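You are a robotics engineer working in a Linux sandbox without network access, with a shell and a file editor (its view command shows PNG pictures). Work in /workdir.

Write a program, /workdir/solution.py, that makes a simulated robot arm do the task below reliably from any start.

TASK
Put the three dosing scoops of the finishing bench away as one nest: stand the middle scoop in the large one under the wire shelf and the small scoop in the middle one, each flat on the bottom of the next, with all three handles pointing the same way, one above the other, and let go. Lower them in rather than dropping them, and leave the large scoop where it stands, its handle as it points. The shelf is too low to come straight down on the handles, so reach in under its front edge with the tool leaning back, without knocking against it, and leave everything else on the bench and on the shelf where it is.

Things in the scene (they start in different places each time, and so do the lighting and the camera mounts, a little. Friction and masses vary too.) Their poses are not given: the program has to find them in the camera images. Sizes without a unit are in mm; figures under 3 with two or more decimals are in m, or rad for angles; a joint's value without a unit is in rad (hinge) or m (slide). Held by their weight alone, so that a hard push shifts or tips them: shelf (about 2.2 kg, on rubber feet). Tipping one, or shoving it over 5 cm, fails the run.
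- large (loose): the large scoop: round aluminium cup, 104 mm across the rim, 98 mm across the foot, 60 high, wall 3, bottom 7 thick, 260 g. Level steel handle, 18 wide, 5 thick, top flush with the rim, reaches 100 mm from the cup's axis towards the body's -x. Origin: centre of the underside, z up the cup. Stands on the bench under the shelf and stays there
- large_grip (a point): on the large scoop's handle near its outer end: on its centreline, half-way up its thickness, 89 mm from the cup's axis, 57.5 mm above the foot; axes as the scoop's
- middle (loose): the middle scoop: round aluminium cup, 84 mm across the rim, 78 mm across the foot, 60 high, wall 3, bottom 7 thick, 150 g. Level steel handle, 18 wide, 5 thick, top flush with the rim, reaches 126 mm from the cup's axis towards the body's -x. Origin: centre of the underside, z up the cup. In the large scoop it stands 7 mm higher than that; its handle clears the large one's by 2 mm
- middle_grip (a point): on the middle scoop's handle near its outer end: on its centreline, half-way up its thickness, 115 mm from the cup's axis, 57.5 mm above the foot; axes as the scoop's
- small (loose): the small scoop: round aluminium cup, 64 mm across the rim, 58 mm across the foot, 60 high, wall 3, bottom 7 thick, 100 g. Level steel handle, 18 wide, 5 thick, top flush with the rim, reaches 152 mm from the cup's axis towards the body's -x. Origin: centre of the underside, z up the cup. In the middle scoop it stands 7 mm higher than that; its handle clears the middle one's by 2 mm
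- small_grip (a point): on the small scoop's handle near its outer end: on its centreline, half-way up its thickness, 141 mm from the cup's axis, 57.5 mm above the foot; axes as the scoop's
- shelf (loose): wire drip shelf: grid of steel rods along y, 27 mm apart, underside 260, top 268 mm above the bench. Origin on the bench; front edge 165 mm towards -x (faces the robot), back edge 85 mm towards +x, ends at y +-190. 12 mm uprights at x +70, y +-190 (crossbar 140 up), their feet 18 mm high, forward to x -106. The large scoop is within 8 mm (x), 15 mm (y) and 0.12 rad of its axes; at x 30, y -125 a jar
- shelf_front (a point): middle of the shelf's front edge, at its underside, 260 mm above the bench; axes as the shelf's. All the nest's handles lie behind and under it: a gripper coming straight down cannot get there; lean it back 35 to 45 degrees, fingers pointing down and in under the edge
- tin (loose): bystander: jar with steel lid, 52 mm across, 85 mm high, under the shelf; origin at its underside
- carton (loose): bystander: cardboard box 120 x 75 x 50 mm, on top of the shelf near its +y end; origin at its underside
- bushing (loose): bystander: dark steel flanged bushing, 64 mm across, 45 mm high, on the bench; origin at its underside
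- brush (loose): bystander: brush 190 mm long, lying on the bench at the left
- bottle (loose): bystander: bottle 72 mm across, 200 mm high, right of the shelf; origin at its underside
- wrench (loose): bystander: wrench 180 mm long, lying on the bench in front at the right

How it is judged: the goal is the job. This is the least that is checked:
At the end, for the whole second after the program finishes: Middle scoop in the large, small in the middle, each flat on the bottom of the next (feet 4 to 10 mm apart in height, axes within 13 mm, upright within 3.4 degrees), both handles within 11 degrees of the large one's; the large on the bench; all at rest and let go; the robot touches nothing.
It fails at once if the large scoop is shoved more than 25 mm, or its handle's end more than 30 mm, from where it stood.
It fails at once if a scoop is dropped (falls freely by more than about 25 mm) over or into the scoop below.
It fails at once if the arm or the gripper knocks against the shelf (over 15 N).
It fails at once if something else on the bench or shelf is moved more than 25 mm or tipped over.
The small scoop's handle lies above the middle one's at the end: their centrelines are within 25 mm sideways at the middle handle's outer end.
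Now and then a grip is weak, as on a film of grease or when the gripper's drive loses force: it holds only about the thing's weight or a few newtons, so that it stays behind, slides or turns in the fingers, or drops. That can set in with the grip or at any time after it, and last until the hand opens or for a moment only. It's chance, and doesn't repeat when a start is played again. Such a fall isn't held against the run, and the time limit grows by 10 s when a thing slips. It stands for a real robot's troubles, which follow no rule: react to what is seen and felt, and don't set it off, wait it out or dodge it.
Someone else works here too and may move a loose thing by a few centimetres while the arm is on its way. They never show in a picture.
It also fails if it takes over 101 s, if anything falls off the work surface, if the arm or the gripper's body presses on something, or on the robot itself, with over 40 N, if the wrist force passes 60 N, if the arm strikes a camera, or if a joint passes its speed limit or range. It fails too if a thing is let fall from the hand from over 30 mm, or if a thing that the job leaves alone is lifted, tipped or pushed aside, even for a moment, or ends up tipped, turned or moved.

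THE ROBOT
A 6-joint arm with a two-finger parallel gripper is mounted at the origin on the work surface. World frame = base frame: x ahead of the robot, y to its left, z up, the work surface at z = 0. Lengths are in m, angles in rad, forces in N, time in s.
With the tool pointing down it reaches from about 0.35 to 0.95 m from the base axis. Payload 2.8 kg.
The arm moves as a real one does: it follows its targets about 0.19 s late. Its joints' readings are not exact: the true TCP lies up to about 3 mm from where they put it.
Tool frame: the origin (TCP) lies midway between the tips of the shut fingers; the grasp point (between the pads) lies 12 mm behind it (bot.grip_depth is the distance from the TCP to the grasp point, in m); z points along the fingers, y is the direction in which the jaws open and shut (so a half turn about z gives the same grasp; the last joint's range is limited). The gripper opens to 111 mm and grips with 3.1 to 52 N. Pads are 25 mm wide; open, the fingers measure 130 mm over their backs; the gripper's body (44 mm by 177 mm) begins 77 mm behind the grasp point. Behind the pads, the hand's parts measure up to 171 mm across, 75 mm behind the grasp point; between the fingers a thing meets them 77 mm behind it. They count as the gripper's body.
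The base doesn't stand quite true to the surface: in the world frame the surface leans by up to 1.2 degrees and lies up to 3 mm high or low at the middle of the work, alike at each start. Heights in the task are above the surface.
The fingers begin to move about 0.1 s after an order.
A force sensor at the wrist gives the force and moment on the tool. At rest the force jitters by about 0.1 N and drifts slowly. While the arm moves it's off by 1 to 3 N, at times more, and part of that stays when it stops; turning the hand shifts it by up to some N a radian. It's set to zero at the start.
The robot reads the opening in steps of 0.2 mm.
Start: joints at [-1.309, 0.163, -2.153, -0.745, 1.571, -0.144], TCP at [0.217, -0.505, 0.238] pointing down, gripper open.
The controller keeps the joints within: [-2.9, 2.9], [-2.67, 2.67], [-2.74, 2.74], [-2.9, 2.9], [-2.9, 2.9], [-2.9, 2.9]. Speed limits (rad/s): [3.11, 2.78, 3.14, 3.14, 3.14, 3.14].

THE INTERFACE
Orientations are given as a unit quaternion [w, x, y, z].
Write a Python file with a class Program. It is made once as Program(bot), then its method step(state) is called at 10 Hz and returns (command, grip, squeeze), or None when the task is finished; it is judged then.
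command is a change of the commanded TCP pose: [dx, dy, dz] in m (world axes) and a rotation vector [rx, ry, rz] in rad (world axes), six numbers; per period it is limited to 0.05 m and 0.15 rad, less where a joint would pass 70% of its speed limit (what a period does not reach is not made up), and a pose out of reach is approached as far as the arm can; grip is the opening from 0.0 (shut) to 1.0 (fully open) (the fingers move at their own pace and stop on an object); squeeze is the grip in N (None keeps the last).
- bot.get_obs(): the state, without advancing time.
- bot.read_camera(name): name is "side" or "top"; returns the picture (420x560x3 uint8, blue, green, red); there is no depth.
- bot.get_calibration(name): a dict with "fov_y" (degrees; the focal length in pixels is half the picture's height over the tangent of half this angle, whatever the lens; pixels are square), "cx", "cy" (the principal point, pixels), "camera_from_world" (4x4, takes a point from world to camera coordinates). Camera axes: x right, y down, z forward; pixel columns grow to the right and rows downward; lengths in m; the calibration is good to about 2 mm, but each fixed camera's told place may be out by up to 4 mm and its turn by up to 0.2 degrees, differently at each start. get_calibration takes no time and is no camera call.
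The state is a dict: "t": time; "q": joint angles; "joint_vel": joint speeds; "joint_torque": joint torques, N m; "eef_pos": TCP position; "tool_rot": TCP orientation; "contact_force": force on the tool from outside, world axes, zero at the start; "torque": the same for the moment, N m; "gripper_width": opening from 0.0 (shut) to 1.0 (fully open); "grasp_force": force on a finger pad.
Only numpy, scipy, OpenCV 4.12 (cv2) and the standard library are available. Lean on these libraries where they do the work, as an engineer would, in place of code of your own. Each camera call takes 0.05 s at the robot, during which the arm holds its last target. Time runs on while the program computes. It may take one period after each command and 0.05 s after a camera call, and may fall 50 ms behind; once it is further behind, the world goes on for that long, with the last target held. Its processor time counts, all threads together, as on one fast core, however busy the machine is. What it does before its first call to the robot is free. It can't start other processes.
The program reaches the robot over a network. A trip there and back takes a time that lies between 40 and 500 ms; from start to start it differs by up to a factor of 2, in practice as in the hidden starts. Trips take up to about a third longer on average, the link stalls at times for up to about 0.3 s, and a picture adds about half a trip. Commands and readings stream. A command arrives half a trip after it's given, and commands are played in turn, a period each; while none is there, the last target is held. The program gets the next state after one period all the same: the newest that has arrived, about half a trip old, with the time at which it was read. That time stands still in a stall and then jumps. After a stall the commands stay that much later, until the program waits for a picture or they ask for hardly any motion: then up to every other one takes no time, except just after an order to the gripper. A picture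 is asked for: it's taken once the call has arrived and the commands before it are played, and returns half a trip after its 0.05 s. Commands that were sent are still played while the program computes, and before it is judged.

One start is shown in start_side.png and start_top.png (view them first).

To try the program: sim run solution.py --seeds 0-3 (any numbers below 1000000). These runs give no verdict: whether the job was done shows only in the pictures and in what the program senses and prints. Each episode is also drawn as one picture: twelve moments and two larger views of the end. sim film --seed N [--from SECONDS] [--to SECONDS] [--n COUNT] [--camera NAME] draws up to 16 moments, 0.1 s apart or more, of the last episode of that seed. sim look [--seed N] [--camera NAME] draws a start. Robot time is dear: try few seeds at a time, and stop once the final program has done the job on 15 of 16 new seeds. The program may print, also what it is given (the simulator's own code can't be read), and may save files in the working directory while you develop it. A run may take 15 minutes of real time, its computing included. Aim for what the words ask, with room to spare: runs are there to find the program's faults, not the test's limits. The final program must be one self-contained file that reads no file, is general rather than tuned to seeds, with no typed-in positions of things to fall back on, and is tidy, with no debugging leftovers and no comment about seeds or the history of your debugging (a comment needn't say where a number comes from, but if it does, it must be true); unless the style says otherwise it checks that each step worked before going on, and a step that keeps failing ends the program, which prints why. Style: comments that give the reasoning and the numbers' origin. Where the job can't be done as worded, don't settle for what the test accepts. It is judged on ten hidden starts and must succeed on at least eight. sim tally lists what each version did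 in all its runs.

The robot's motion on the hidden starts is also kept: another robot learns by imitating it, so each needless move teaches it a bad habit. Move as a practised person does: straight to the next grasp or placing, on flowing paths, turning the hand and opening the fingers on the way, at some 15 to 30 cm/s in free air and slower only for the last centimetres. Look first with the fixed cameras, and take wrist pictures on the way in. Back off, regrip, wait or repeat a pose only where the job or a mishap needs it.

View /workdir/start_side.png

View /workdir/start_top.png

```bash
cd /workdir; ls -la; sim --help; sim run --help; sim look --help; sim film --help; nproc; python3 -c "import cv2,scipy,sys;print(cv2.__version__,scipy.__version__,sys.version)"
```

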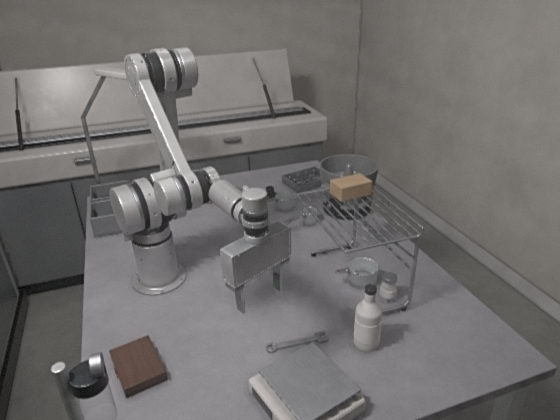

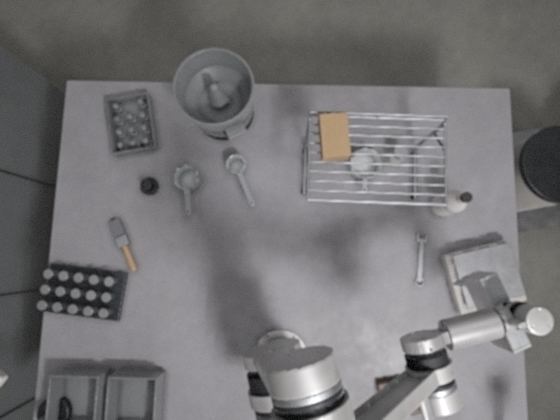

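```text
total 584
drwxr-xr-x  3 agent agent   4096 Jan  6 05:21 .
drwxr-xr-x 23 root  root    4096 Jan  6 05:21 ..
drwxr-xr-x  2 agent agent   4096 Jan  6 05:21 pics
-rw-r--r--  1 agent agent 287651 Jan  1  1970 start_side.png
-rw-r--r--  1 agent agent 293278 Jan  1  1970 start_top.png
usage: sim [-h] {run,look,film,tally} ...

positional arguments:
  {run,look,film,tally}

options:
  -h, --help            show this help message and exit
usage: sim run [-h] [--seeds SEEDS] [--film] program

positional arguments:
  program

options:
  -h, --help     show this help message and exit
  --seeds SEEDS
  --film
usage: sim look [-h] [--seed SEED] [--camera CAMERA]

options:
  -h, --help       show this help message and exit
  --seed SEED
  --camera CAMERA
usage: sim film [-h] [--seed SEED] [--from START] [--to STOP] [--n N]
                [--camera CAMERA]

options:
  -h, --help       show this help message and exit
  --seed SEED
  --from START
  --to STOP
  --n N
  --camera CAMERA
4
4.12.0 1.16.1 3.13.15 (main, Aug  5 2026, 12:25:43) [GCC 15.3.0]
```

```bash
cd /workdir; for s in 0 1 2; do sim look --seed $s; done; sim look --seed 0 --camera top; ls -la pics; sim tally; python3 -c "import matplotlib" ; pip list 2>/dev/null
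```

```text
picture: /workdir/pics/look_1.png
picture: /workdir/pics/look_2.png
picture: /workdir/pics/look_3.png
picture: /workdir/pics/look_4.png
total 1188
drwxr-xr-x 2 agent agent   4096 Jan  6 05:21 .
drwxr-xr-x 3 agent agent   4096 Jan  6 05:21 ..
-rw-r--r-- 1 agent agent 303196 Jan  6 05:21 look_1.png
-rw-r--r-- 1 agent agent 298607 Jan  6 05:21 look_2.png
-rw-r--r-- 1 agent agent 306092 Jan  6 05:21 look_3.png
-rw-r--r-- 1 agent agent 292132 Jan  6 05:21 look_4.png
no runs yet
Traceback (most recent call last):
  File "<string>", line 1, in <module>
    import matplotlib
ModuleNotFoundError: No module named 'matplotlib'
```

```bash
cd /workdir; mkdir -p data; cat > grab.py <<'E'
import numpy as np, pickle, os, time
class Program:
    def __init__(s,bot):
        s.bot=bot
        d={'obs':bot.get_obs(),'attrs':dir(bot),'gd':bot.grip_depth}
        for c in('top','side'):
            d[c]=[bot.read_camera(c) for i in range(3)]
            d['cal_'+c]=bot.get_calibration(c)
            print(bot.get_obs()['t'])
        n=len(os.listdir('/workdir/data'))
        pickle.dump(d,open('/workdir/data/g%02d.pkl'%n,'wb'))
        print(n,{k:v for k,v in d.items() if k not in('top','side')})
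    def step(s,st):
        print(st['t'])
        return None
E
sim run grab.py --seeds 0-0; ls data pics
```

```text
seed 0: ran (2.7 s)
  peaks (forces smoothed over 0.04 s; joint_speed as a share of its limit): {'wrist_N': 0.02, 'joint_speed': 0.0}
  printed:
    0.6333
    1.3417
    0 {'obs': {'t': 0.0, 'q': array([-1.30941662,  0.16306568, -2.15377513, -0.74448192,  1.57080498,
           -0.14447485]), 'joint_vel': array([ 0.001543  , -0.00090872, -0.00265769, -0.00099987, -0.00251818,
           -0.0001459 ]), 'joint_torque': array([-4.46898428e-01, -2.28414540e+01,  2.23628184e+01, -4.36563438e+00,
           -1.34242116e-02,  1.64606058e-03]), 'eef_pos': array([ 0.21699032, -0.50491957,  0.23786806]), 'tool_rot': array([-5.22465188e-04,  8.35105736e-01, -5.50088902e-01, -5.80902849e-04]), 'contact_force': array([0., 0., 0.]), 'torque': array([-8.48443154e-05, -1.19378662e-03,  7.22133944e-04]), 'grasp_force': 0.0, 'gripper_width': 0.9998377793799567}, 'attrs': ['PlanningError', '__class__', '__delattr__', '__dict__', '__dir__', '__doc__', '__eq__', '__format__', '__ge__', '__getattribute__', '__getstate__', '__gt__', '__hash__', '__init__', '__init_subclass__', '__le__', '__lt__', '__module__', '__ne__', '__new__', '__reduce__', '__reduce_ex__', '__repr__', '__setattr__', '__sizeof__', '__str__', '__subclasshook__', '__weakref__', 'get_calibration', 'get_obs', 'grip_depth', 'read_camera'], 'gd': 0.0115, 'cal_top': {'fov_y': 58.04718090892736, 'cx': 282.1772305155015, 'cy': 207.11080969599257, 'camera_from_world': array([[-0.00589694, -0.99997727, -0.00326814, -0.01315908],
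           [-0.98882219,  0.00631801, -0.1489656 ,  0.51522428],
           [ 0.14898286,  0.00235317, -0.98883698,  1.23381116],
           [ 0.        ,  0.        ,  0.        ,  1.        ]])}, 'cal_side': {'fov_y': 49.463931255127406, 'cx': 286.59215429056565, 'cy': 212.11881275779047, 'camera_from_world': array([[ 0.93630267, -0.3502649 ,  0.02553055, -0.47694704],
           [-0.1390572 , -0.43650808, -0.88888908,  0.21281918],
           [ 0.32249094,  0.82871901, -0.45741054,  1.56819832],
           [ 0.        ,  0.        ,  0.        ,  1.        ]])}}
    1.3417
1 run
data:
g00.pkl

pics:
look_1.png
look_2.png
look_3.png
look_4.png
```

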